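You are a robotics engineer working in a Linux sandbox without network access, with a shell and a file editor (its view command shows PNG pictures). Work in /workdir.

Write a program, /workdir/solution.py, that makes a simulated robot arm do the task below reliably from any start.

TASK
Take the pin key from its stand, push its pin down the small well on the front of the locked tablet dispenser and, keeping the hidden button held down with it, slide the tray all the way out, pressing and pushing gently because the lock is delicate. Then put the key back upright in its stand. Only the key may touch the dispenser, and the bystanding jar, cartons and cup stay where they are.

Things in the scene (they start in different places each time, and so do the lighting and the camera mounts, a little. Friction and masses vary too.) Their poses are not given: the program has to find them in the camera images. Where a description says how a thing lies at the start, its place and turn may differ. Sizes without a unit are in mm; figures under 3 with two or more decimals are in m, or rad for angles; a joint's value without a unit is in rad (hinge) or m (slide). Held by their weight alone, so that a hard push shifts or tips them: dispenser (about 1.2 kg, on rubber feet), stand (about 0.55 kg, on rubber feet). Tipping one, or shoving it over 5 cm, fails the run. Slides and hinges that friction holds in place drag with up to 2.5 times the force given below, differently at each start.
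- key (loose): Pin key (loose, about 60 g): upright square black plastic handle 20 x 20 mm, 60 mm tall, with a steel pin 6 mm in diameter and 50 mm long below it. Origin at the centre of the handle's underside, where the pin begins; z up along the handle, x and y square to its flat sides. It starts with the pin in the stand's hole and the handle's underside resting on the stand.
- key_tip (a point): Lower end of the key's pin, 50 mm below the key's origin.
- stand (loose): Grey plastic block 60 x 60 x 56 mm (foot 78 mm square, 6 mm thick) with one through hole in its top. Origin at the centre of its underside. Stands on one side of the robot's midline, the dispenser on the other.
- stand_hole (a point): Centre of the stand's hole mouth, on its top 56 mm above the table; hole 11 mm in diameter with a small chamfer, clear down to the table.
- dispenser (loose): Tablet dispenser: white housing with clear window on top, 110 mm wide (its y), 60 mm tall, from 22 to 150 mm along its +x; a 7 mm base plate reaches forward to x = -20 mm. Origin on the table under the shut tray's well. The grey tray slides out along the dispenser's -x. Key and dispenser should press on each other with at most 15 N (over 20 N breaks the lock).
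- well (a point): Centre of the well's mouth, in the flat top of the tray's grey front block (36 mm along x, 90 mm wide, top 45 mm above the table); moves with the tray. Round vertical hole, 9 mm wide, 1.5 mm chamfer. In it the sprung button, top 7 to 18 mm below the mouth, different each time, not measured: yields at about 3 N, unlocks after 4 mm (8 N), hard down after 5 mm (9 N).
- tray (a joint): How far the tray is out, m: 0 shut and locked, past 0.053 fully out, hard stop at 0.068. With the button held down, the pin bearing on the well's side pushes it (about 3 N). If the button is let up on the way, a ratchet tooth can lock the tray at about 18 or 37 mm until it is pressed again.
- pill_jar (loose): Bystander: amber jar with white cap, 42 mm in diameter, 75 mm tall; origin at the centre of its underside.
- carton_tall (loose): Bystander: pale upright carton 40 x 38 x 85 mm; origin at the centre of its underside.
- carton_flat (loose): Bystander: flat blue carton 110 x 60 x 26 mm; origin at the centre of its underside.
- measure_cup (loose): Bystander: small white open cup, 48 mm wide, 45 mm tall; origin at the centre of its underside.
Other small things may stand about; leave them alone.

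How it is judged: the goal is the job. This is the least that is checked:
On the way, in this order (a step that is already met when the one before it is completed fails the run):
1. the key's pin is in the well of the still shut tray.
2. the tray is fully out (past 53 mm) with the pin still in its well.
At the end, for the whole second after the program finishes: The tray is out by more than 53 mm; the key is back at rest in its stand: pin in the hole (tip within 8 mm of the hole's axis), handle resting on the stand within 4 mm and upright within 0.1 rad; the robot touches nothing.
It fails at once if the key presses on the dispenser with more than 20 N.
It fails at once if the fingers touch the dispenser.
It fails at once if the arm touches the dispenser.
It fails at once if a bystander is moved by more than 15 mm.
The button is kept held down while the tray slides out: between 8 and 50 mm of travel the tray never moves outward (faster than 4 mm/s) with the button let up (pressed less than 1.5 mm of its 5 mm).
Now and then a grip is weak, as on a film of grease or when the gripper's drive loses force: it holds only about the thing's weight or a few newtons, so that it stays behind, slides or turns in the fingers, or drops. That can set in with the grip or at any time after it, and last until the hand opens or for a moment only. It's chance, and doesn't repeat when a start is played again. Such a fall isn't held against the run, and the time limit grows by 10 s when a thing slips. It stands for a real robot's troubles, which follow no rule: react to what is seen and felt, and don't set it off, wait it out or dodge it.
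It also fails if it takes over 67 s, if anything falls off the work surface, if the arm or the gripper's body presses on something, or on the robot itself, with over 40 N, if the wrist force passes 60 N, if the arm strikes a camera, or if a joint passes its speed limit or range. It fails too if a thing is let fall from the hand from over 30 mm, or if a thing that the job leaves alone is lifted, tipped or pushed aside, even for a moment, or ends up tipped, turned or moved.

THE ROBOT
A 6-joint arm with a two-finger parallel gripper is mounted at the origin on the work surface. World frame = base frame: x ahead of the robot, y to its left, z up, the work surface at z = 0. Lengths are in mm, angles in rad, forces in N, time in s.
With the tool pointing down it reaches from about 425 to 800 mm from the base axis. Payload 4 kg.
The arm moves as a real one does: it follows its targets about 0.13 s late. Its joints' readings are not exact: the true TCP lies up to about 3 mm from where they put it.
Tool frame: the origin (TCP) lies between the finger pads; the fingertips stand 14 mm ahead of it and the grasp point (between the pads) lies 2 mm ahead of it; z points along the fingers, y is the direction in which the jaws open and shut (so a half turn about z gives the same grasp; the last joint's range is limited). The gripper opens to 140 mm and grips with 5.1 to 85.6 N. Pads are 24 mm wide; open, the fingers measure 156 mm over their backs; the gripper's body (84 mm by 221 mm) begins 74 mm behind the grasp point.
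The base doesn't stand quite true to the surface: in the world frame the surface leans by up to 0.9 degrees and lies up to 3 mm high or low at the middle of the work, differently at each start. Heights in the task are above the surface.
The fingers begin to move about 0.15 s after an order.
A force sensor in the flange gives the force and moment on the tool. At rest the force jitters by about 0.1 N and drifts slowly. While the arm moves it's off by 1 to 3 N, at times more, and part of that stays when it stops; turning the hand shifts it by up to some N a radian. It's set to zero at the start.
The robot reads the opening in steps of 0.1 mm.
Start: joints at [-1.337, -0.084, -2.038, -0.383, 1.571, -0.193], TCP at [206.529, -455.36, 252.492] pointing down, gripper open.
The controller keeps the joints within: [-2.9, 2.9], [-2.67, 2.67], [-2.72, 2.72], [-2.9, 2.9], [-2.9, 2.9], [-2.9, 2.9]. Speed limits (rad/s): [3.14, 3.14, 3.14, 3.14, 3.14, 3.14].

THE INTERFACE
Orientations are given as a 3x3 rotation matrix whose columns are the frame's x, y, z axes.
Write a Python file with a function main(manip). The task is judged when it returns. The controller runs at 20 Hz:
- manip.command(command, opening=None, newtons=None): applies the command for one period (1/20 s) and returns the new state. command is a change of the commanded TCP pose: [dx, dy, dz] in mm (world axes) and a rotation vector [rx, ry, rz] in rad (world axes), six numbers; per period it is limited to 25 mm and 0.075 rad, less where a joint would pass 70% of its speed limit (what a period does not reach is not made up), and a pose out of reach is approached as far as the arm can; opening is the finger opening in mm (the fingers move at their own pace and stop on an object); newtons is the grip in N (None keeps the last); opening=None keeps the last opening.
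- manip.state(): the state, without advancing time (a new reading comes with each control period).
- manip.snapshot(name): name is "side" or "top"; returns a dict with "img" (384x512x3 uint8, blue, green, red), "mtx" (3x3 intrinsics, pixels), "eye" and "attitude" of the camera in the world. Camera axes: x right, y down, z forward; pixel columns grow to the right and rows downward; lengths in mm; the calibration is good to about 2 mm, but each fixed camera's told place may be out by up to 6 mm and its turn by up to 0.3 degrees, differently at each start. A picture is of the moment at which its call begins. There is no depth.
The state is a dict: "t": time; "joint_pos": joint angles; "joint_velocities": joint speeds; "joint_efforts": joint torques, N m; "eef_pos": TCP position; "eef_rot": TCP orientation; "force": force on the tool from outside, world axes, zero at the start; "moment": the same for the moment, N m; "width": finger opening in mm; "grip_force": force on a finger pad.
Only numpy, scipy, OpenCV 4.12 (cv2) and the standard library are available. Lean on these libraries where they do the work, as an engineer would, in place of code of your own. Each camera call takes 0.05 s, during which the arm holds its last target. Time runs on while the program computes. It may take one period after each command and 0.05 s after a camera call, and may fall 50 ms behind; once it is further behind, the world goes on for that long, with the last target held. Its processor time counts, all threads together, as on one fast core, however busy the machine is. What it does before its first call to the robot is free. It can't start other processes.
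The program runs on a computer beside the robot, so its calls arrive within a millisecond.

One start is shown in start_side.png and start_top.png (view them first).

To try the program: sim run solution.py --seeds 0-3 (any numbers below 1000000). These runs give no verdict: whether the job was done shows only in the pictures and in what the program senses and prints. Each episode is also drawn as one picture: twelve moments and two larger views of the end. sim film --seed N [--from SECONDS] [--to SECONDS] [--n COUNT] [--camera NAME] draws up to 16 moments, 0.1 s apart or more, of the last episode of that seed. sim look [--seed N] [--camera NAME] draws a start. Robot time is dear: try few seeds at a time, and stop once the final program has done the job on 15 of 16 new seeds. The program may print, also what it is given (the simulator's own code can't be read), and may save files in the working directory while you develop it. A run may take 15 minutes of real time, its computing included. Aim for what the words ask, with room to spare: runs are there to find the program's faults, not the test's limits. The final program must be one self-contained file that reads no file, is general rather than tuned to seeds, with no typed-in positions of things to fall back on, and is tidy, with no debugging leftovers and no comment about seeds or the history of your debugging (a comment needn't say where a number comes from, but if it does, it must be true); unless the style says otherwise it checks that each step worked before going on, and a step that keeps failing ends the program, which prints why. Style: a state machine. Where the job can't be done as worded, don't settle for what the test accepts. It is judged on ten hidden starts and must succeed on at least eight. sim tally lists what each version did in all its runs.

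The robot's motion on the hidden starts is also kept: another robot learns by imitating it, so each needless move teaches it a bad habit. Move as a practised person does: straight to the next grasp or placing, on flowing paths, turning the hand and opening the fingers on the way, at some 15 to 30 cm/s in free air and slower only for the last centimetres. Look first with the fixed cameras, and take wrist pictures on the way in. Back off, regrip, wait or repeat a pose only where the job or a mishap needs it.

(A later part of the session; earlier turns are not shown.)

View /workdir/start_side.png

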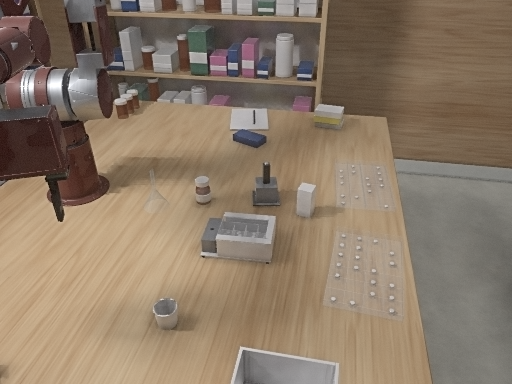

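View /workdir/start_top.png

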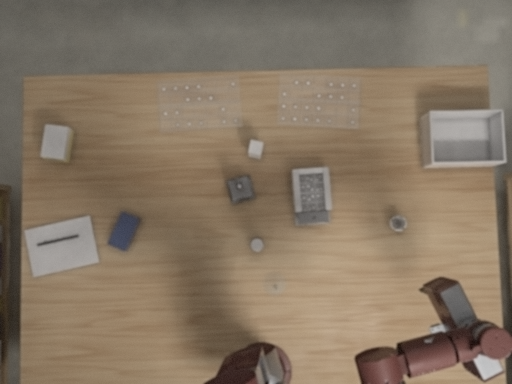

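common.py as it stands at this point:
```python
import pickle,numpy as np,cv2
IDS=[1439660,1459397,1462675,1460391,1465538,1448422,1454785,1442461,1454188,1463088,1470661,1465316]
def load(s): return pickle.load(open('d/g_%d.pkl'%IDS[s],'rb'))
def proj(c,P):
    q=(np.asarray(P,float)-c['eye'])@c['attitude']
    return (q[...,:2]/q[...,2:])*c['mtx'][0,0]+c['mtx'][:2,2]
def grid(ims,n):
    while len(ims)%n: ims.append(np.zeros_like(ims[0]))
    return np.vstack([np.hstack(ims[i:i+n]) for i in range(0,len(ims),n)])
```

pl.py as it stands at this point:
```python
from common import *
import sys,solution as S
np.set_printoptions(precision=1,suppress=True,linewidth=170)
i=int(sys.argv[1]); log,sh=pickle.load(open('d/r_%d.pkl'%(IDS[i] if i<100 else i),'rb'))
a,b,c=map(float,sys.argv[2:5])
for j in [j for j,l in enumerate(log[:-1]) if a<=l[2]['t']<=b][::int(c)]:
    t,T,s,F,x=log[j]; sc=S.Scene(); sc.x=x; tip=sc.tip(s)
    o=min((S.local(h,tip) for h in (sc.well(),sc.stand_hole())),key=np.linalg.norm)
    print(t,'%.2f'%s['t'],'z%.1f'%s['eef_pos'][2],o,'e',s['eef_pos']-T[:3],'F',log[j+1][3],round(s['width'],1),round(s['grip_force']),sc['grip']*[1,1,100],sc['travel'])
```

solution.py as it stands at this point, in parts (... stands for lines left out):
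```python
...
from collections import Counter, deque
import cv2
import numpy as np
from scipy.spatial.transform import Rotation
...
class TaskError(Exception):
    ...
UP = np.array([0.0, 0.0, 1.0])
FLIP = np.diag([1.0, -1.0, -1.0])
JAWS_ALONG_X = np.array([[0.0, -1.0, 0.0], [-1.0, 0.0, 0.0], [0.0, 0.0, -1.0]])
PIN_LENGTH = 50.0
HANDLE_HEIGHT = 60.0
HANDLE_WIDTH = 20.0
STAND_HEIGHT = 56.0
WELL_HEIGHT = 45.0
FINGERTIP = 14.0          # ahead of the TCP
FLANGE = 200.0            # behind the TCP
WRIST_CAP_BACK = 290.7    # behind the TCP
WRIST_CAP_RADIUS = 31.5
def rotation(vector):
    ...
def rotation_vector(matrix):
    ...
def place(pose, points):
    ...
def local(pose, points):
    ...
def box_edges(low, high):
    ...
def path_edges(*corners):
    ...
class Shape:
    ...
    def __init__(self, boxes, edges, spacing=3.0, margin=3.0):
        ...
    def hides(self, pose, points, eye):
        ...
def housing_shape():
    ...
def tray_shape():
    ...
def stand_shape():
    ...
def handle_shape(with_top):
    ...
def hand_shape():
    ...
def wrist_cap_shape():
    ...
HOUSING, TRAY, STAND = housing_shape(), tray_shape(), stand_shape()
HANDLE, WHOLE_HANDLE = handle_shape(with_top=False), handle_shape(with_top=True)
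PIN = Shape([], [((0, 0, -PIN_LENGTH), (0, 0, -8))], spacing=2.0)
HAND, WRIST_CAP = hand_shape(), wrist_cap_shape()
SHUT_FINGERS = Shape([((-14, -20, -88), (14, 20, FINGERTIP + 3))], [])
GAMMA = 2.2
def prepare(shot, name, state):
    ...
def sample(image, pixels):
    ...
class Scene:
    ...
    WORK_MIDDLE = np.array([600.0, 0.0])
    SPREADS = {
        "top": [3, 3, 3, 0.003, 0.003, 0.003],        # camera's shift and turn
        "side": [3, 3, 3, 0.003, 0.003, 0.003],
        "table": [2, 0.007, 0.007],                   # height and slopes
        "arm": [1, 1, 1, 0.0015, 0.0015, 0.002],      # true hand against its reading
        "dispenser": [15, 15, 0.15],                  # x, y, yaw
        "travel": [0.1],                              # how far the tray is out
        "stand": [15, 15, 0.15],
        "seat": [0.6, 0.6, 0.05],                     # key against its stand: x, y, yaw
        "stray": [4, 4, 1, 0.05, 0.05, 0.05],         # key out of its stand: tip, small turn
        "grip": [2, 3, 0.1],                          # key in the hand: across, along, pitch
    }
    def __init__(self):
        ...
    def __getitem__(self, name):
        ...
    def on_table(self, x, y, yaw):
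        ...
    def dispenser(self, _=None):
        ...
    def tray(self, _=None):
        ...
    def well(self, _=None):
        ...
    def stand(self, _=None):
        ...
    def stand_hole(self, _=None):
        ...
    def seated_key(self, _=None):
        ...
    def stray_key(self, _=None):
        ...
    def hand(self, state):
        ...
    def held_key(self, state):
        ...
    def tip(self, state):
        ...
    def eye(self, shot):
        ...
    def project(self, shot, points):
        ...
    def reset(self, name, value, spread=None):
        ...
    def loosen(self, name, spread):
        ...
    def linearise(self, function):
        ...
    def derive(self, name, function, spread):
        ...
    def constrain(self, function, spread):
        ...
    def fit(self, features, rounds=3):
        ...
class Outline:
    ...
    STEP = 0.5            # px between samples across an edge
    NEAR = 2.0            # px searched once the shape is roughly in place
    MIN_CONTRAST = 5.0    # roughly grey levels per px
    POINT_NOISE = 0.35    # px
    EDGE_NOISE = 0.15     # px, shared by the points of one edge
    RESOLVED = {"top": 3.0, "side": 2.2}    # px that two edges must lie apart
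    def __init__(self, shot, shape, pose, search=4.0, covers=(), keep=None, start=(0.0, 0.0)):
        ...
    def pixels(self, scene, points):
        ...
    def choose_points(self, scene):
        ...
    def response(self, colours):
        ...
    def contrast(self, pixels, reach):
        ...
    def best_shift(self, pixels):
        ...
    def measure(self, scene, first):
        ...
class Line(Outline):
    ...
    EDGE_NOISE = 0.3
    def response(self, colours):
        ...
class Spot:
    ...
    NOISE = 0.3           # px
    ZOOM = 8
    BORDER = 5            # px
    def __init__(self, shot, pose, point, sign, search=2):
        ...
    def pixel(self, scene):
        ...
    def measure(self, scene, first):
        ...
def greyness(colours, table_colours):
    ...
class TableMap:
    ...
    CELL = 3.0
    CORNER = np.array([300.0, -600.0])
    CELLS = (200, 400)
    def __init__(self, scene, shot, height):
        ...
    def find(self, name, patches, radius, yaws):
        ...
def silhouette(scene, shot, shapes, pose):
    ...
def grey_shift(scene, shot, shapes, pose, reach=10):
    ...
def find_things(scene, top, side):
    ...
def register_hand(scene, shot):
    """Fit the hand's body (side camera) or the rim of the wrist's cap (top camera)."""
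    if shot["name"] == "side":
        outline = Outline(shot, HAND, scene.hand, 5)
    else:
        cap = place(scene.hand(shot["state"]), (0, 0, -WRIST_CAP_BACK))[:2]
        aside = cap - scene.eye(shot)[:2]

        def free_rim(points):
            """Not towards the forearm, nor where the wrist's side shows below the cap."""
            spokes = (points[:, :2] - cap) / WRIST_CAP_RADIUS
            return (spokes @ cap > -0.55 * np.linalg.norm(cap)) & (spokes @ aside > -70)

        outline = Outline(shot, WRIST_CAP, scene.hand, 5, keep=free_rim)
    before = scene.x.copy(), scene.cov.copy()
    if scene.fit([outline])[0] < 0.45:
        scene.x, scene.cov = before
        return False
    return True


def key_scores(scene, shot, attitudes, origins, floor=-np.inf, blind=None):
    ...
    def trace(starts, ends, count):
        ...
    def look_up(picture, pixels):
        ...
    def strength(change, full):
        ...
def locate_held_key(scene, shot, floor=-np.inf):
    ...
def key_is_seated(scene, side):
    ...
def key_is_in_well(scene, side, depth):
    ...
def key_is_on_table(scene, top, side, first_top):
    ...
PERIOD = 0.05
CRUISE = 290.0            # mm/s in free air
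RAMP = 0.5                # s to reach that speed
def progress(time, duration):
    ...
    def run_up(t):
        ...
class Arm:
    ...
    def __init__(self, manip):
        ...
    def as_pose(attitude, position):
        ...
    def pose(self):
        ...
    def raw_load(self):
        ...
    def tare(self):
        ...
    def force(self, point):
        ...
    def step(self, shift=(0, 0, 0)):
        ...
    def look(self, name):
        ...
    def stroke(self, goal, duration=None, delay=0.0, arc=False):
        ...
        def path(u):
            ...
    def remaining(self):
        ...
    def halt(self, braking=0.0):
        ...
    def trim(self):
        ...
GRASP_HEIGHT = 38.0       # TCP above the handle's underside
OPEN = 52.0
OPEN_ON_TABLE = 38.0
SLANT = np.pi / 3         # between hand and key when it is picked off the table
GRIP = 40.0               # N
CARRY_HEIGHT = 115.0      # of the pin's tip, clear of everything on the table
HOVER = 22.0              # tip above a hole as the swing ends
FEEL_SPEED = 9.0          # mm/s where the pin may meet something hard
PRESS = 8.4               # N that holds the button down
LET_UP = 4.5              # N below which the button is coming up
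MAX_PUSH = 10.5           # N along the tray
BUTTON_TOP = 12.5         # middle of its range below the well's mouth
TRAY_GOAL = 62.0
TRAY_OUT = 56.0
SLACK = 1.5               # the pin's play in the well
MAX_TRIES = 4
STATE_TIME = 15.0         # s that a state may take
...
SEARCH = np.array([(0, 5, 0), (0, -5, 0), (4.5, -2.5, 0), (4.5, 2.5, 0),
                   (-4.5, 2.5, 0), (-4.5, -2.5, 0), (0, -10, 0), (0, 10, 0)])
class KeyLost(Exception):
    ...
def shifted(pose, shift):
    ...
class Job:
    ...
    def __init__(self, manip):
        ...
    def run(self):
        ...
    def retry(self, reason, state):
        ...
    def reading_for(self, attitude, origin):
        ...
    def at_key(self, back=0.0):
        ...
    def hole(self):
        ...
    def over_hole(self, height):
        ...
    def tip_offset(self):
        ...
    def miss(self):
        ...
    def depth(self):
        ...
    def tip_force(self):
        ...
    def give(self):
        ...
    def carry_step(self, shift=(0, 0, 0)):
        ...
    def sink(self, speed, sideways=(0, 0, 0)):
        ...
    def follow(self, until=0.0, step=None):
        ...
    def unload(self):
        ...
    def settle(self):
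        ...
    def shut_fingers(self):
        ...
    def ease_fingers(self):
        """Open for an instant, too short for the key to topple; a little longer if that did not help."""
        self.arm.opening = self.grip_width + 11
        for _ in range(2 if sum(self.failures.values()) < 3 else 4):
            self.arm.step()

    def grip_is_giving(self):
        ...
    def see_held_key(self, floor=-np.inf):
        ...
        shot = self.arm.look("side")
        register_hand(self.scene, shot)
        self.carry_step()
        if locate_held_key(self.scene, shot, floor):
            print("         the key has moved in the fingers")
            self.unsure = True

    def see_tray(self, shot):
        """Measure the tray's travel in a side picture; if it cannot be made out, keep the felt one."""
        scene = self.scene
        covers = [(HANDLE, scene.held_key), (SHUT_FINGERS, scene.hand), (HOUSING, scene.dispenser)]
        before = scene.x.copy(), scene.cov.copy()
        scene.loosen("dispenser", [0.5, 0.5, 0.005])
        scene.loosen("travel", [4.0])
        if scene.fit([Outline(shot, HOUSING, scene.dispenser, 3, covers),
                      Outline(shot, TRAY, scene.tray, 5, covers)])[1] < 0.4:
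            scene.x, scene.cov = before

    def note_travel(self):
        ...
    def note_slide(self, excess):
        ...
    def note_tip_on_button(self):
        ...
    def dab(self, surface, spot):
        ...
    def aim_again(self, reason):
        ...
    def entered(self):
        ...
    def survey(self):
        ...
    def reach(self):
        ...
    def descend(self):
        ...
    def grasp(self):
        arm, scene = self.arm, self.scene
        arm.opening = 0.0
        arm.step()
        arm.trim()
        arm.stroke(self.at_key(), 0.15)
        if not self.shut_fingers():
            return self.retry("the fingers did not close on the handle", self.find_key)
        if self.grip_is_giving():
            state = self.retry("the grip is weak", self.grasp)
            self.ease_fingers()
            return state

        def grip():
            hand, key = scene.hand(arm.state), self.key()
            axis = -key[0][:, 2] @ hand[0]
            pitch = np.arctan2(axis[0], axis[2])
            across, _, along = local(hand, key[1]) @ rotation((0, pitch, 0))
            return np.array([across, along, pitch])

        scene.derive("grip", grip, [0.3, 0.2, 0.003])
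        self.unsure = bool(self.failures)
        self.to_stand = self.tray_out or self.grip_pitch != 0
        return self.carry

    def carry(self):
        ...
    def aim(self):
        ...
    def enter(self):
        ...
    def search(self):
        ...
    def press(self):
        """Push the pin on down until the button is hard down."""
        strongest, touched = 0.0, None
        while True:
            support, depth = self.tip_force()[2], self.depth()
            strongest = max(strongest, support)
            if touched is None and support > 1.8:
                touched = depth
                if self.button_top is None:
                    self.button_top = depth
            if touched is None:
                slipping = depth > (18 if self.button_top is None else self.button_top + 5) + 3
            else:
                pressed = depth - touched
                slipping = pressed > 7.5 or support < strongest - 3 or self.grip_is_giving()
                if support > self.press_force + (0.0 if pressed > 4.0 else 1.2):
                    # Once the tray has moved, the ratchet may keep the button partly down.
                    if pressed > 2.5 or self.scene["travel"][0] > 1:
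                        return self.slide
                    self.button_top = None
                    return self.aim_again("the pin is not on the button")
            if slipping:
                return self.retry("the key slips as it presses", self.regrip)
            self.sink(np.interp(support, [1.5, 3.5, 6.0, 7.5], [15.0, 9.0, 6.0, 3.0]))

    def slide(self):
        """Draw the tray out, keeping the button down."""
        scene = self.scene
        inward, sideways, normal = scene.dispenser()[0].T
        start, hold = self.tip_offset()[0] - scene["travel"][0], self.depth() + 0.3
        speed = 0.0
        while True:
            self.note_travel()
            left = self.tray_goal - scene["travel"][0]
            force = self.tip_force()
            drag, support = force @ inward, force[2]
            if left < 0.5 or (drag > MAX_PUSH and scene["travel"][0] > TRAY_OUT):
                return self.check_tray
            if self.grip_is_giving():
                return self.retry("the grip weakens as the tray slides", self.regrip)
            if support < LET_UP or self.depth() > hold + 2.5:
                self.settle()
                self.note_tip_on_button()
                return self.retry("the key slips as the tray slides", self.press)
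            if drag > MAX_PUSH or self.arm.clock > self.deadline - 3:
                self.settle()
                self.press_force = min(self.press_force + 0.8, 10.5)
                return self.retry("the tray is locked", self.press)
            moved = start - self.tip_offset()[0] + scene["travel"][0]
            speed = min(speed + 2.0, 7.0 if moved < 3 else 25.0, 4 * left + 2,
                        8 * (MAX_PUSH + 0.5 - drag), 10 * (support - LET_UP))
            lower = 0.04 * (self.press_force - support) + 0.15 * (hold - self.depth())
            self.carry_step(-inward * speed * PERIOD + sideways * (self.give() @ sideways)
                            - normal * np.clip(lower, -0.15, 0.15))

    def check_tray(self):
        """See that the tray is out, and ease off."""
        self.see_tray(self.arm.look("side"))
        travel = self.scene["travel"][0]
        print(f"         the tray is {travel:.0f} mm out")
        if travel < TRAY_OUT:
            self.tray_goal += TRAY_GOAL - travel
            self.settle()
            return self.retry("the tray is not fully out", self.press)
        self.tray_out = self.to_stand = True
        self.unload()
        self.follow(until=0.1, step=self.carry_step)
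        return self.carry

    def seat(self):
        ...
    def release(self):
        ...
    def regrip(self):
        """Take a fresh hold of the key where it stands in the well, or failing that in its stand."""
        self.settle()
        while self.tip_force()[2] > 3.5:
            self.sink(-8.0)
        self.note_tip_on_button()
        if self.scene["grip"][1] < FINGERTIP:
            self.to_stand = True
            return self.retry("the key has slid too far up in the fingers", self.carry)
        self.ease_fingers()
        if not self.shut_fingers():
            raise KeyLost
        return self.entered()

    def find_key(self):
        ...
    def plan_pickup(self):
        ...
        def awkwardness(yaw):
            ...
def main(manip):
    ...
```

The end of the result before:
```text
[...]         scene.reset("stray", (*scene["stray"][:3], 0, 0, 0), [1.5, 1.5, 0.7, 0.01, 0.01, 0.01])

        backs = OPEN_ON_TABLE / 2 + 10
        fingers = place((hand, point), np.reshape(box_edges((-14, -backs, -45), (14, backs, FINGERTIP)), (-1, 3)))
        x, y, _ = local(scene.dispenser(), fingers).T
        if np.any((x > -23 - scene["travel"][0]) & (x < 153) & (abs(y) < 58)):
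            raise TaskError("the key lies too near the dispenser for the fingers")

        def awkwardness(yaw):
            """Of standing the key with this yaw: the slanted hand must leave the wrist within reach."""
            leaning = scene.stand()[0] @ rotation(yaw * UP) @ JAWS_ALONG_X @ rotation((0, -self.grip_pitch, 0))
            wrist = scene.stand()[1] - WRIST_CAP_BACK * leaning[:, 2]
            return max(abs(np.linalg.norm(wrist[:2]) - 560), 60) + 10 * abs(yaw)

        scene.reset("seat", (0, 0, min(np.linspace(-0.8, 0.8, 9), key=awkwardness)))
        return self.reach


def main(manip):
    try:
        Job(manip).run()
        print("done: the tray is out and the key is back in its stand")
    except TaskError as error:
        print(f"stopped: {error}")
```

```bash
cd /workdir; python3 - <<'E'
exec(open('ed.py').read())
rep("""        strongest, touched = 0.0, None
""","""        strongest, touched = 0.0, None
        partly_down = self.tip_force()[2] > 1.8 or self.scene["travel"][0] > 1     # by the pin or the ratchet
""")
rep("""                    # Once the tray has moved, the ratchet may keep the button partly down.
                    if pressed > 2.5 or self.scene["travel"][0] > 1:
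""","""                    if pressed > 2.5 or partly_down:
""")
rep("self.unsure = bool(self.failures)","self.unsure = self.key == scene.stray_key")
rep("""    def see_tray(self, shot):
        \"\"\"Measure the tray's travel in a side picture; if it cannot be made out, keep the felt one.\"\"\"
        scene = self.scene
""","""    def see_tray(self):
        \"\"\"Measure the tray's travel in a side picture; if it cannot be made out, keep the felt one.\"\"\"
        scene, shot = self.scene, self.arm.look("side")
""")
rep("""            scene.x, scene.cov = before

    def note_travel""","""            scene.x, scene.cov = before
            print("         the tray cannot be made out; going by feel")

    def note_travel""")
rep("""self.see_tray(self.arm.look("side"))""","self.see_tray()")
rep("            self.sink(-8.0)\n","            self.sink(-8.0)\n")
rep("""        if self.grip_is_giving():
            state = self.retry("the grip is weak", self.grasp)
            self.ease_fingers()
            return state
""","""        if self.grip_is_giving():
            self.ease_fingers()
            return self.retry("the grip is weak", self.grasp)
""")
rep("sum(self.failures.values()) < 3 else 4","sum(self.failures.values()) < 2 else 4")
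rep('''"""Open for an instant, too short for the key to topple; a little longer if that did not help."""''','''"""Open for an instant, too short for the key to topple; a little longer after repeated trouble."""''')
save()
E
cat > fin.sh <<'E'
sim run solution.py --seeds $1 | grep -v drawn | sed -E 's/^ +([0-9.]+) s  (\w+)/\2@\1/; s/  peaks.*\{/ {/' | tr -s '\n ' ' ' | sed 's/seed \([0-9]*\):/\nseed \1:/g'; echo
E
sh fin.sh 100-103
```

```text

seed 100: ran (24.31 s, 0.16 s of it while the program computed) {'wrist_N': 11.62, 'joint_speed': 0.27} printed: survey@0.0 reach@0.1 descend@2.2 grasp@3.1 carry@3.5 the key left the fingers find_key@4.4 reach@5.3 descend@5.8 grasp@6.7 carry@7.1 aim@9.8 enter@10.3 press@11.0 slide@12.1 check_tray@16.1 the tray is 62 mm out carry@16.3 aim@19.1 enter@19.6 seat@20.6 release@22.0 done: the tray is out and the key is back in its stand 
seed 101: ran (22.56 s, 0.16 s of it while the program computed) {'wrist_N': 11.15, 'joint_speed': 0.28} printed: survey@0.0 reach@0.1 descend@3.8 grasp@4.7 carry@5.1 aim@7.8 enter@8.3 press@9.0 slide@10.9 check_tray@14.6 the tray is 62 mm out carry@14.8 aim@17.5 enter@18.0 seat@19.0 release@20.3 done: the tray is out and the key is back in its stand 
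seed 102: ran (19.86 s, 0.16 s of it while the program computed) {'wrist_N': 10.67, 'joint_speed': 0.29} printed: survey@0.0 reach@0.1 descend@2.3 grasp@3.2 carry@3.6 aim@6.0 enter@6.5 press@7.2 slide@8.6 check_tray@12.3 the tray is 62 mm out carry@12.5 aim@14.9 enter@15.4 seat@16.4 release@17.6 done: the tray is out and the key is back in its stand 
seed 103: ran (19.35 s, 0.15 s of it while the program computed) {'wrist_N': 10.18, 'joint_speed': 0.31} printed: survey@0.0 reach@0.1 descend@2.9 grasp@3.8 carry@4.2 aim@6.0 enter@6.5 press@7.5 slide@8.5 check_tray@12.3 the tray is 61 mm out carry@12.5 aim@14.4 enter@14.9 seat@15.8 release@17.1 done: the tray is out and the key is back in its stand 4 run
```

View /workdir/pics/film_61_100.png

```bash
cd /workdir; ls -t pics | head -5; sh fin.sh 104-109
```

```text
The path /workdir/pics/film_61_100.png does not exist. Please provide a valid path.
```

```text
film_64_103.png
film_64_102.png
film_64_101.png
film_64_100.png
o.png

seed 104: ran (19.55 s, 0.15 s of it while the program computed) {'wrist_N': 11.32, 'joint_speed': 0.29} printed: survey@0.0 reach@0.1 descend@2.1 grasp@3.0 carry@3.5 aim@5.5 enter@6.0 press@6.7 slide@8.4 check_tray@12.2 the tray is 61 mm out carry@12.4 aim@14.5 enter@15.0 seat@16.0 release@17.2 done: the tray is out and the key is back in its stand 
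seed 105: ran (26.6 s, 0.15 s of it while the program computed) {'wrist_N': 10.66, 'joint_speed': 0.25} printed: survey@0.0 reach@0.1 descend@2.1 grasp@3.0 carry@3.5 aim@6.1 the key has moved in the fingers enter@6.6 search@8.7 press@10.6 slide@12.5 check_tray@16.1 the tray is 61 mm out carry@16.2 aim@18.9 the key has moved in the fingers enter@19.4 seat@20.9 release@24.2 done: the tray is out and the key is back in its stand 
seed 106: ran (20.7 s, 0.15 s of it while the program computed) {'wrist_N': 11.44, 'joint_speed': 0.23} printed: survey@0.0 reach@0.1 descend@3.4 grasp@4.2 carry@4.7 aim@6.8 enter@7.3 press@8.1 slide@9.6 check_tray@13.2 the tray is 60 mm out carry@13.4 aim@15.6 enter@16.1 seat@17.1 release@18.4 done: the tray is out and the key is back in its stand 
seed 107: ran (24.35 s, 0.15 s of it while the program computed) {'wrist_N': 11.05, 'joint_speed': 0.26} printed: survey@0.0 reach@0.1 descend@2.5 grasp@3.4 carry@3.8 aim@6.7 enter@7.2 search@7.5 press@7.9 slide@9.6 check_tray@13.3 the tray is 60 mm out carry@13.5 aim@16.4 enter@16.9 seat@18.5 release@22.1 done: the tray is out and the key is back in its stand 
seed 108: ran (19.85 s, 0.15 s of it while the program computed) {'wrist_N': 9.95, 'joint_speed': 0.27} printed: survey@0.0 reach@0.1 descend@2.5 grasp@3.5 carry@3.9 aim@6.0 enter@6.5 press@7.2 slide@8.6 check_tray@12.3 the tray is 63 mm out carry@12.5 aim@14.8 enter@15.2 seat@16.2 release@17.6 done: the tray is out and the key is back in its stand 
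seed 109: ran (22.7 s, 0.15 s of it while the program computed) {'wrist_N': 10.73, 'joint_speed': 0.33} printed: survey@0.0 reach@0.1 descend@3.9 grasp@4.8 carry@5.2 aim@8.0 enter@8.4 press@9.2 slide@10.9 check_tray@14.6 the tray is 62 mm out carry@14.8 aim@17.5 enter@18.0 seat@19.1 release@20.4 done: the tray is out and the key is back in its stand 6 run
```

View /workdir/pics/film_64_100.png

```bash
cd /workdir; ls -t pics | head -6; sim film --seed 105 --from 3.2 --to 11 --n 12 | tail -1
```

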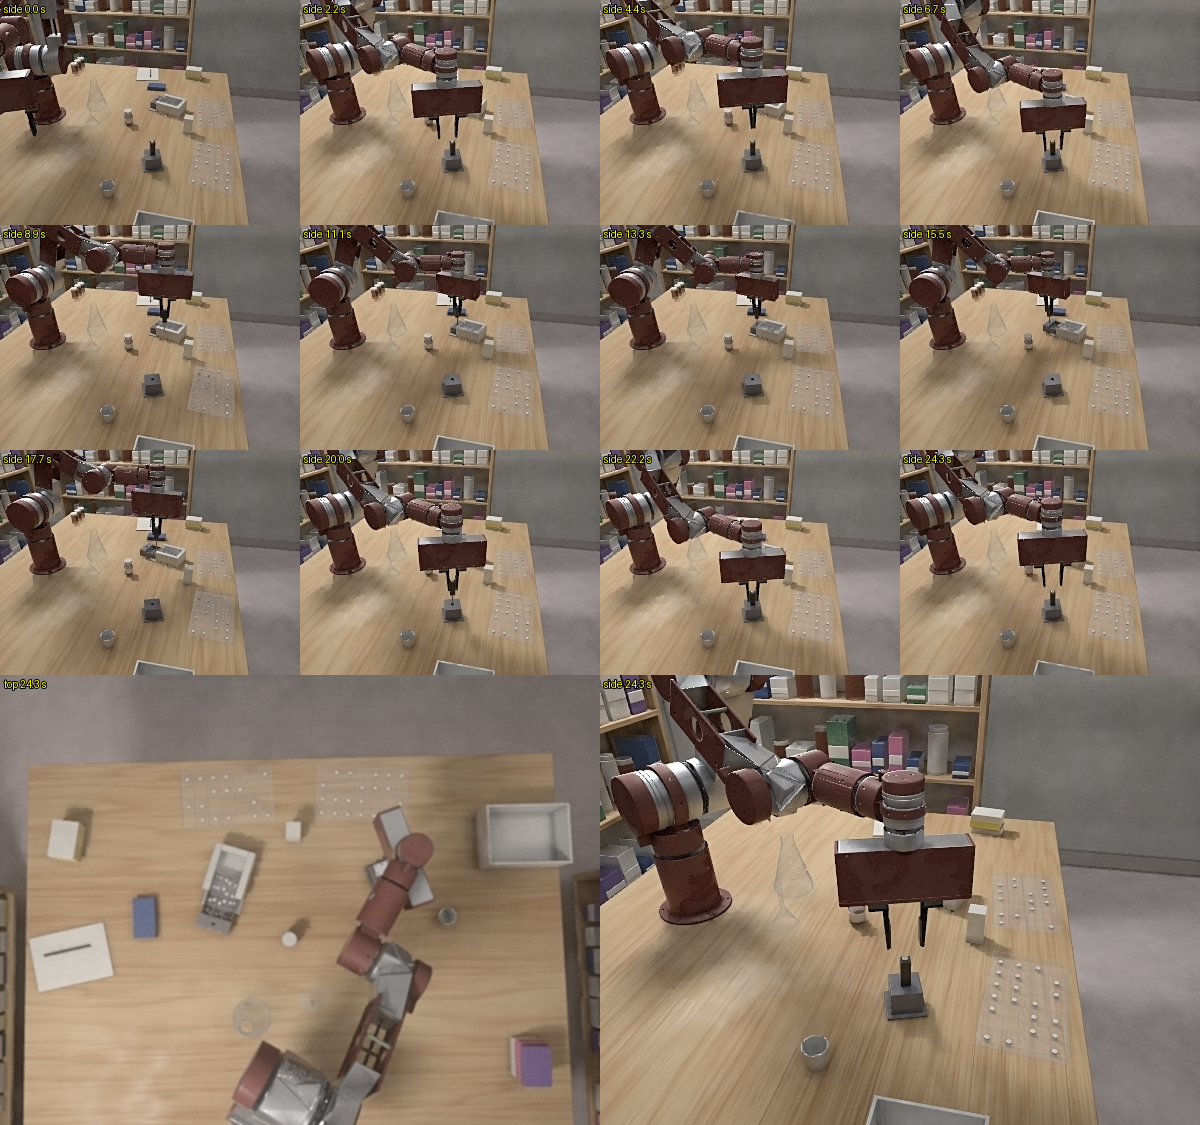

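```text
film_70_109.png
film_70_108.png
film_70_107.png
film_70_106.png
film_70_105.png
film_70_104.png
picture: /workdir/pics/part_3_105.png
```

```bash
cd /workdir; export OMP_NUM_THREADS=1 OPENBLAS_NUM_THREADS=1; cat solution.py devtail.py > dev.py; sim run dev.py --seeds 105 | grep -v drawn | tee /tmp/o.txt; cat v6.py; ID=$(grep -oE '^ *1[0-9]{6}' /tmp/o.txt); python3 v6.py $ID
```

View /workdir/pics/o.png

```text
seed 105: ran (39.61 s, 0.16 s of it while the program computed)
  peaks (forces smoothed over 0.04 s; joint_speed as a share of its limit): {'wrist_N': 10.86, 'joint_speed': 0.25}
  printed:
    1437593 survey@0.0 reach@0.1 descend@2.2 grasp@3.1 carry@3.5 aim@6.1 
      >>the key has moved in the fingers
     enter@6.6[-1.56 26.48 -1.93] search@9.1 
      >>the pin does not find the hole
     aim@21.1 enter@21.6[-1.56 26.48 -1.93] search@23.0 press@23.5 slide@25.2 d=19.4 check_tray@28.9 
      >>the tray is 62 mm out
     carry@29.0 aim@31.7 
      >>the key has moved in the fingers
     enter@32.2[-1.52 35.77 -1.93] seat@33.7 release@37.3 d=50.4 DONE enter:lat0.6,z-1.3..1.0 press:lat1.6,z-0.7..7.8 slide:lat4.6,z7.0..11.2 seat:lat2.4,z-1.1..4.1
1 run
from common import *
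import solution as S,sys
np.set_printoptions(precision=2,suppress=True,linewidth=190)
ks=S.key_scores
def spy(*a,**k):
    r=ks(*a,**k); spy.r=r.copy(); return r
S.key_scores=spy
ims=[]
for sd in sys.argv[1:]:
  log,sh=pickle.load(open('d/r_%s.pkl'%sd,'rb'))
  p=None
  for l in log:
    g=round(l[2]['grip_force'])
    if g!=p: print(l[0],round(l[2]['t'],2),g,round(l[2]['width'],1),end=' | ')
    p=g
  print()
  for j,(tag,n,s,k,x,cov) in enumerate(sh):
    if n!='side' or tag not in ('aim','seat','regrip','check_tray'): continue
    sc=S.Scene(); sc.x=x.copy(); sc.cov=cov.copy(); p=S.prepare(k,n,s)
    S.register_hand(sc,p); pts=np.vstack([S.HANDLE.points[::2],S.PIN.points[::4],[[0,0,-50]]]); r=30
    p0=sc.held_key(s); g0=sc['grip']; ok=S.locate_held_key(sc,p,{'aim':-1e9,'seat':sc.stand_hole()[1][2]}.get(tag,sc.well()[1][2])); p1=sc.held_key(s)
    print(sd,tag,s['t'],ok,g0,sc['grip']); R=spy.r.reshape(21,32)
    for t in (9,10,11): print('   ',R[t,6:24].round().astype(int))
    c=np.rint(sc.project(p,S.place(p0,(0,0,-12)))); K=480
    im=cv2.resize(cv2.getRectSubPix(np.clip(255*(k['img']/220)**0.7,0,255).astype(np.uint8),(2*r,2*r),tuple(c-.5)),(K,K),interpolation=cv2.INTER_CUBIC)
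    for pose,col in ((p1,(0,0,255)),(p0,(0,255,0))):
      for q in sc.project(p,S.place(pose,pts)): cv2.circle(im,tuple(np.rint((q-c+r+.5)*K/2/r-.5).astype(int)),1,col,-1)
    ims.append(im)
cv2.imwrite('pics/o.png',grid(ims[:12],4))
reach 0.31 0 140.5 | grasp 3.41 40 21.0 | release 37.51 0 25.6 | 
1437593 aim 6.1083 True [-1.78 36.44 -0.02] [-1.56 26.48 -0.02]
    [ 9 13 16 17 16 12  7  5  4  2  0 -1 -2 -3 -4 -5 -5 -6]
    [ 9 14 16 17 16 11  7  5  3  1  0 -1 -2 -3 -4 -5 -6 -7]
    [10 14 16 17 15  9  6  4  3  1  0 -1 -2 -2 -4 -5 -6 -7]
1437593 aim 21.1083 False [-1.56 26.48 -0.02] [-1.56 26.48 -0.02]
    [ 7  7  7  8  8  9 12 16 17 10  5  3  1  1  0 -1 -1 -2]
    [ 7  7  8  8  8  9 13 16 17  9  4  2  1  0 -1 -2 -2 -2]
    [ 7  8  8  8  9  9 13 16 16  8  3  2  0 -1 -1 -2 -2 -3]
1437593 check_tray 28.8583 False [-1.4  24.2  -0.02] [-1.4  24.2  -0.02]
    [ 6  6  6  6  6  6  5  8 10 11 11  9  2 -1 -2 -2 -3 -2]
    [ 6  6  6  6  6  6  6  8 11 12 12  8  2 -1 -2 -2 -2 -3]
    [ 6  6  6  6  6  6  5  8 10 11 11  6  1 -2 -3 -3 -4 -3]
1437593 aim 31.6583 True [-1.54 24.2  -0.02] [-1.52 35.77 -0.02]
    [ 4  4  5  5  5  6  7  6  5  6  8 12 20 25 26 27 13  9]
    [ 4  4  5  5  6  6  7  6  6  7  9 16 23 26 27 19 13  5]
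    [ 3  4  4  4  5  6  6  6  5  6 10 18 25 26 28 16  9  6]
```

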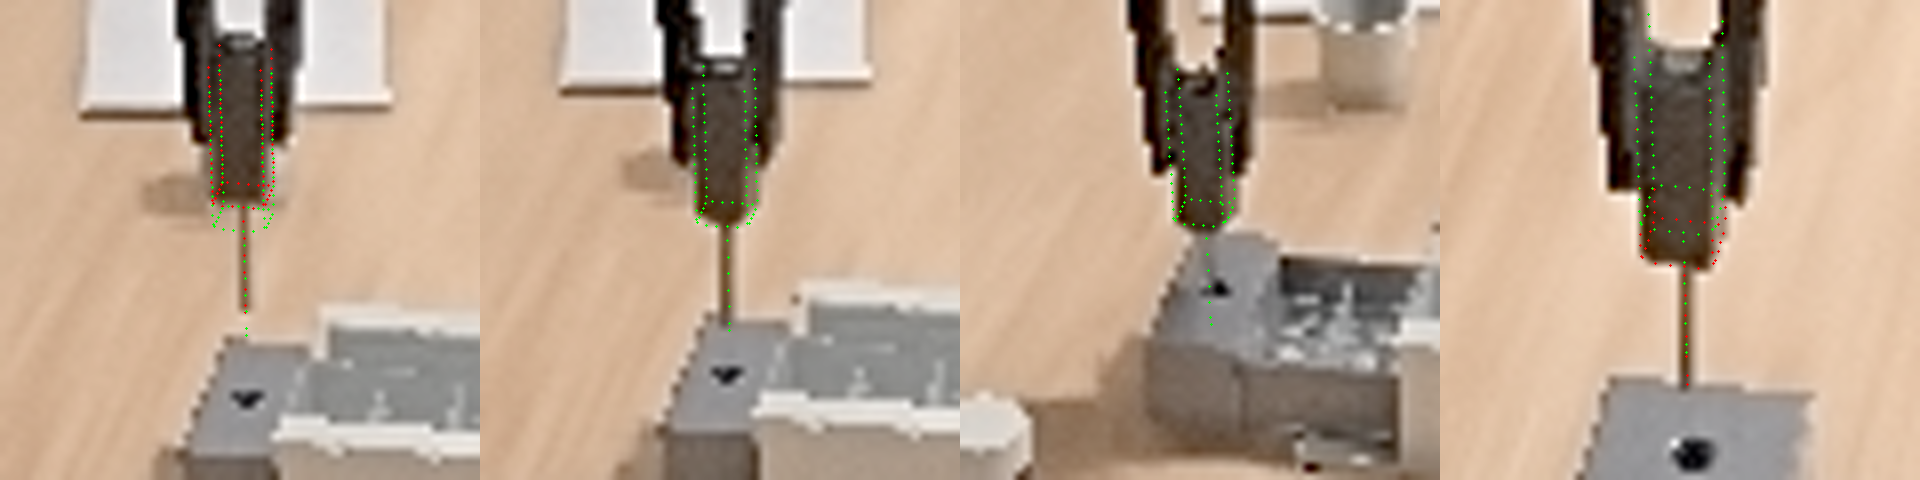

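```bash
cd /workdir; export OMP_NUM_THREADS=1 OPENBLAS_NUM_THREADS=1; cat > tr2.py <<'E'
from common import *
import solution as S,sys
np.set_printoptions(precision=1,suppress=True,linewidth=220)
log,sh=pickle.load(open('d/r_%s.pkl'%sys.argv[1],'rb'))
ims=[]
for j,(tag,n,s,k,x,cov) in enumerate(sh):
    sc=S.Scene(); sc.x=x.copy(); sc.cov=cov.copy()
    m=[1,1,1,1e3,1e3,1e3]
    print(tag,n,round(s['t'],1),'top',sc['top']*m,'side',sc['side']*m,'tab',sc['table']*[1,1e3,1e3],'arm',sc['arm']*m,sc['dispenser'],sc['stand'],s['eef_pos'])
    if n=='side' and tag in('descend','aim'):
        p=S.prepare(k,n,s); p0=sc.hand(s); q0=sc.project(p,S.place(p0,S.HAND.points)); ok=S.register_hand(sc,p); q1=sc.project(p,S.place(sc.hand(s),S.HAND.points)); print('  ',ok,(q1-q0).mean(0))
        c=np.rint(q0.mean(0))+[0,15]; r=75;K=750
        im=cv2.resize(cv2.getRectSubPix(np.clip(255*(k['img']/220)**0.7,0,255).astype(np.uint8),(2*r,2*r),tuple(c-.5)),(K,K),interpolation=cv2.INTER_CUBIC)
        for Q,col in ((q1,(0,255,255)),(q0,(0,255,0))):
            for q in Q: cv2.circle(im,tuple(np.rint((q-c+r+.5)*K/2/r-.5).astype(int)),1,col,-1)
        ims.append(im)
cv2.imwrite('pics/o.png',grid(ims[:4],2))
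E
python3 tr2.py 1437593; python3 pl.py 1437593 8.6 12 4 | cut -c1-120;  python3 pl.py 1437593 22.6 25.3 3 | cut -c1-120
```

View /workdir/pics/o.png

```text
survey top 0.0 top [0. 0. 0. 0. 0. 0.] side [0. 0. 0. 0. 0. 0.] tab [0. 0. 0.] arm [0. 0. 0. 0. 0. 0.] [0. 0. 0.] [0. 0. 0.] [ 206.2 -454.2  251.3]
survey side 0.1 top [0. 0. 0. 0. 0. 0.] side [0. 0. 0. 0. 0. 0.] tab [0. 0. 0.] arm [0. 0. 0. 0. 0. 0.] [0. 0. 0.] [0. 0. 0.] [ 206.2 -454.2  251.4]
descend top 2.2 top [-1.3 -3.1  1.1 -4.1  1.7 -0.5] side [ 1.4  4.1 -2.5  0.6 -2.  -1.7] tab [ 0.7 -3.6 -2.5] arm [0. 0. 0. 0. 0. 0.] [503.  172.8  -0. ] [ 575.9 -251.6    0. ] [ 567.8 -260.7  161.9]
descend side 2.3 top [-3.2 -3.8  1.  -4.4  2.9 -0.7] side [-0.5  3.5 -2.5  0.3 -1.  -0.8] tab [ 0.6 -3.7 -2.6] arm [ 0.4  0.2  0.  -0.1  0.3 -0. ] [499.4 171.6  -0. ] [ 572.6 -252.7    0. ] [ 573.3 -253.3  152.5]
   True [0.8 0.5]
carry top 6.0 top [-2.2 -3.7  1.6 -4.5  4.4  0.4] side [-2.5  4.1 -2.1  0.2 -1.2 -1.3] tab [ 1.3 -4.5 -3.1] arm [ 0.6  0.1 -0.3  0.  -0.1  0.4] [498.1 171.6  -0. ] [ 571.2 -252.6    0. ] [500.6 169.3 187.3]
aim side 6.1 top [-2.3 -4.4 -0.5 -4.5  4.2  1.2] side [-2.   4.5 -1.6 -0.5 -1.  -0.5] tab [ 1.5 -4.7 -3.3] arm [ 0.8  0.4  0.  -0.3  0.   0.5] [497.8 170.7  -0. ] [ 571.1 -253.     0. ] [497.6 171.3 174.3]
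   True [0.  4.8]
aim side 21.1 top [-4.4 -8.3 -2.3 -0.1  1.4  1.7] side [ -0.3  -3.2 -12.4  16.4   2.3  -1.2] tab [ 8.  -9.4 15.1] arm [ 0.9  1.2 -5.4 -1.9  2.1  0.1] [498.  172.9   0. ] [ 571.1 -248.7    0. ] [499.3 168.5 157.8]
   False [0. 0.]
check_tray side 28.9 top [-4.4 -8.4 -2.3  0.1  1.5  1.7] side [ -0.2  -3.2 -12.4  16.4   2.3  -1.2] tab [ 8.  -9.5 15.1] arm [ 0.9  1.2 -5.4 -2.   2.   0.1] [498. 173.   0.] [ 571.1 -248.7    0. ] [433.6 170.5 117. ]
carry top 31.6 top [-4.5 -8.5 -2.2  0.2  1.4  1.7] side [ -0.3  -3.2 -12.3  16.4   2.3  -1.2] tab [  7.9 -11.   14.9] arm [ 0.9  1.3 -5.4 -2.1  2.   0.1] [498.1 173.2  -0. ] [ 571.1 -248.6    0. ] [ 571.  -249.9  178.7]
aim side 31.7 top [-4.2 -8.7 -3.   0.4  1.4  1.3] side [ -0.4  -3.3 -12.3  16.4   2.2  -1.4] tab [  8.  -10.9  15.3] arm [ 1.5  0.5 -4.9 -1.6  2.3  0.1] [498.3 173.1  -0. ] [ 571.1 -248.6    0. ] [ 571.2 -252.6  171.6]
   True [-0.4 -2.2]
release side 38.3 top [-4.4 -9.2 -1.7  1.2  1.4  1.5] side [ -0.1  -3.7 -15.4  19.9   2.4  -0.8] tab [  9.1 -10.8  17.8] arm [ 0.5  1.7 -0.9 -1.5  3.1  0.2] [498.  173.8  -0. ] [ 571.1 -247.8    0. ] [ 572.9 -253.3  165.9]
enter 8.61 z140.1 [ 0.  -0.1  1.7] e [ 0.4 -0.2 -0.5] F [-0.  -0.1 -0.5] 21.0 40 [-1.6 26.5 -1.9] [-0.]
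enter 8.81 z138.3 [ 0.1 -0.2 -0.1] e [ 0.5 -0.4 -0.5] F [ 0.  -0.1 -0.1] 21.0 40 [-1.6 26.5 -1.9] [-0.]
enter 9.01 z136.5 [ 0.1 -0.2 -1.9] e [ 0.5 -0.4 -0.5] F [-0.1 -0.1  0. ] 21.0 40 [-1.6 26.5 -1.9] [-0.]
search 9.21 z135.6 [ 0.8 -0.2 -2.8] e [ 1.2 -0.4 -0.3] F [-1.4 -0.6  4.9] 21.0 40 [-1.6 26.5 -1.9] [-0.]
search 9.41 z135.4 [ 0.8 -0.1 -3. ] e [ 1.4 -0.2 -0.8] F [-0.6 -0.2  6. ] 21.0 40 [-1.6 26.5 -1.9] [-0.]
search 9.61 z135.4 [ 0.7 -0.1 -3.1] e [ 1.4 -0.2 -1.5] F [-0.2 -0.1  5.8] 21.0 40 [-1.6 26.5 -1.9] [-0.]
search 9.81 z136.2 [-1.9 -0.5 -2.3] e [-0.7 -0.9 -4.4] F [-0.1 -0.  -0.2] 21.0 40 [-1.6 26.5 -1.9] [-0.]
search 10.01 z138.3 [-1.3  1.4 -0.2] e [ 0.3 -3.3 -2.3] F [ 0.   0.  -0.8] 21.0 40 [-1.6 26.5 -1.9] [-0.]
search 10.21 z139.3 [-1.1  4.6  0.8] e [ 0.2 -0.9 -0.4] F [-0.   0.1 -0.2] 21.0 40 [-1.6 26.5 -1.9] [-0.]
search 10.41 z137.2 [-0.8  5.1 -1.3] e [-0.2 -0.5 -0.6] F [ 0.   0.1 -0.4] 21.0 40 [-1.6 26.5 -1.9] [-0.]
search 10.61 z135.8 [ 0.3  5.2 -2.7] e [ 0.6 -0.3 -0.2] F [-0.5 -0.2  2.1] 21.0 40 [-1.6 26.5 -1.9] [-0.]
search 10.81 z135.6 [ 1.3  5.4 -2.9] e [ 1.7 -0.1 -0.2] F [-1.2 -0.4  4.6] 21.0 40 [-1.6 26.5 -1.9] [-0.]
search 11.01 z135.4 [ 1.1  5.4 -3.1] e [ 1.6 -0.1 -0.6] F [-0.2 -0.   5.7] 21.0 40 [-1.6 26.5 -1.9] [-0.]
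search 11.21 z135.6 [-0.3  5.  -2.9] e [ 0.5 -0.3 -4.4] F [ 0.9 -0.2  0.9] 21.0 40 [-1.6 26.5 -1.9] [-0.]
search 11.41 z138.0 [-0.9  3.2 -0.5] e [ 0.7  5.4 -2. ] F [0.2 0.1 0.5] 21.0 40 [-1.6 26.5 -1.9] [-0.]
search 11.61 z138.0 [-1.8 -4.3 -0.4] e [-0.2  0.9 -1.6] F [-0.  -0.2  0. ] 21.0 40 [-1.6 26.5 -1.9] [-0.]
search 11.81 z138.0 [-0.5 -5.4 -0.4] e [ 0.2 -0.3  0.2] F [ 0.1 -0.  -0.2] 21.0 40 [-1.6 26.5 -1.9] [-0.]
enter 22.61 z138.7 [-0.1  0.2  0.3] e [-0.1  0.1  1.3] F [-0.1 -0.  -0.6] 21.0 40 [-1.6 26.5 -1.9] [-0.]
enter 22.76 z137.3 [-0.1  0.2 -1.1] e [-0.1  0.1  1.3] F [-0.  -0.  -0.2] 21.0 40 [-1.6 26.5 -1.9] [-0.]
enter 22.91 z136.0 [-0.1  0.2 -2.4] e [-0.1  0.   1.3] F [-0.1 -0.1  0.3] 21.0 40 [-1.6 26.5 -1.9] [-0.]
search 23.06 z135.4 [ 0.7  0.3 -3. ] e [0.6 0.1 1.7] F [-1.  -0.2  3.7] 21.0 40 [-1.6 26.5 -1.9] [-0.]
search 23.21 z133.5 [-0.8  0.8 -4.9] e [-0.5  0.6  0.2] F [ 0.7  1.5 -1.1] 21.0 40 [-1.6 26.5 -1.9] [-0.]
search 23.36 z133.2 [-0.3  0.7 -5.3] e [-0.2  0.2  1.2] F [0.2 1.1 0.1] 21.0 40 [-1.6 26.5 -1.9] [-0.]
search 23.51 z131.8 [-0.2  0.6 -6.6] e [-0.1 -0.2  1.2] F [ 0.3  1.5 -0.2] 21.0 40 [-1.6 26.5 -1.9] [-0.]
press 23.66 z130.2 [ 0.1 -0.  -5.9] e [ 0.1 -0.6  1.7] F [0.  1.5 0.1] 21.0 40 [-1.3 24.2 -1.7] [-0.]
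press 23.81 z127.9 [ 0.   0.  -8.2] e [ 0.1 -0.8  1.7] F [ 0.   1.2 -0.2] 21.0 40 [-1.3 24.2 -1.7] [-0.]
press 23.96 z125.7 [  0.    0.2 -10.4] e [ 0.1 -0.8  1.7] F [-0.   0.7 -0.2] 21.0 40 [-1.3 24.2 -1.7] [-0.]
press 24.11 z123.5 [  0.    0.3 -12.7] e [ 0.1 -0.7  1.7] F [-0.1  0.3 -0.7] 21.0 40 [-1.3 24.2 -1.7] [-0.]
press 24.26 z121.8 [  0.6   0.4 -14.4] e [ 0.5 -0.6  2.2] F [-1.1 -0.3  3. ] 21.0 40 [-1.3 24.2 -1.7] [-0.]
press 24.41 z120.1 [  0.9   0.5 -16. ] e [ 1.  -0.5  2.1] F [-1.1 -0.4  4.2] 21.0 40 [-1.3 24.2 -1.7] [-0.]
press 24.56 z118.8 [  0.8   0.6 -17.4] e [ 1.1 -0.3  1.9] F [-1.  -0.6  5.4] 21.0 40 [-1.3 24.2 -1.7] [-0.]
press 24.71 z117.9 [  0.9   0.6 -18.2] e [ 1.3 -0.2  1.9] F [-1.2 -0.8  6.5] 21.0 40 [-1.3 24.2 -1.7] [-0.]
press 24.86 z117.4 [  0.8   0.6 -18.7] e [ 1.5 -0.1  1.9] F [-1.2 -0.7  7.1] 21.0 40 [-1.3 24.2 -1.7] [-0.]
press 25.01 z117.0 [  0.8   0.6 -19.1] e [1.6 0.1 2.1] F [-1.  -0.7  7.7] 21.0 40 [-1.3 24.2 -1.7] [-0.]
press 25.16 z116.7 [  0.8   0.6 -19.4] e [1.7 0.2 2.2] F [-0.8 -0.6  7.8] 21.0 40 [-1.3 24.2 -1.7] [-0.]
```

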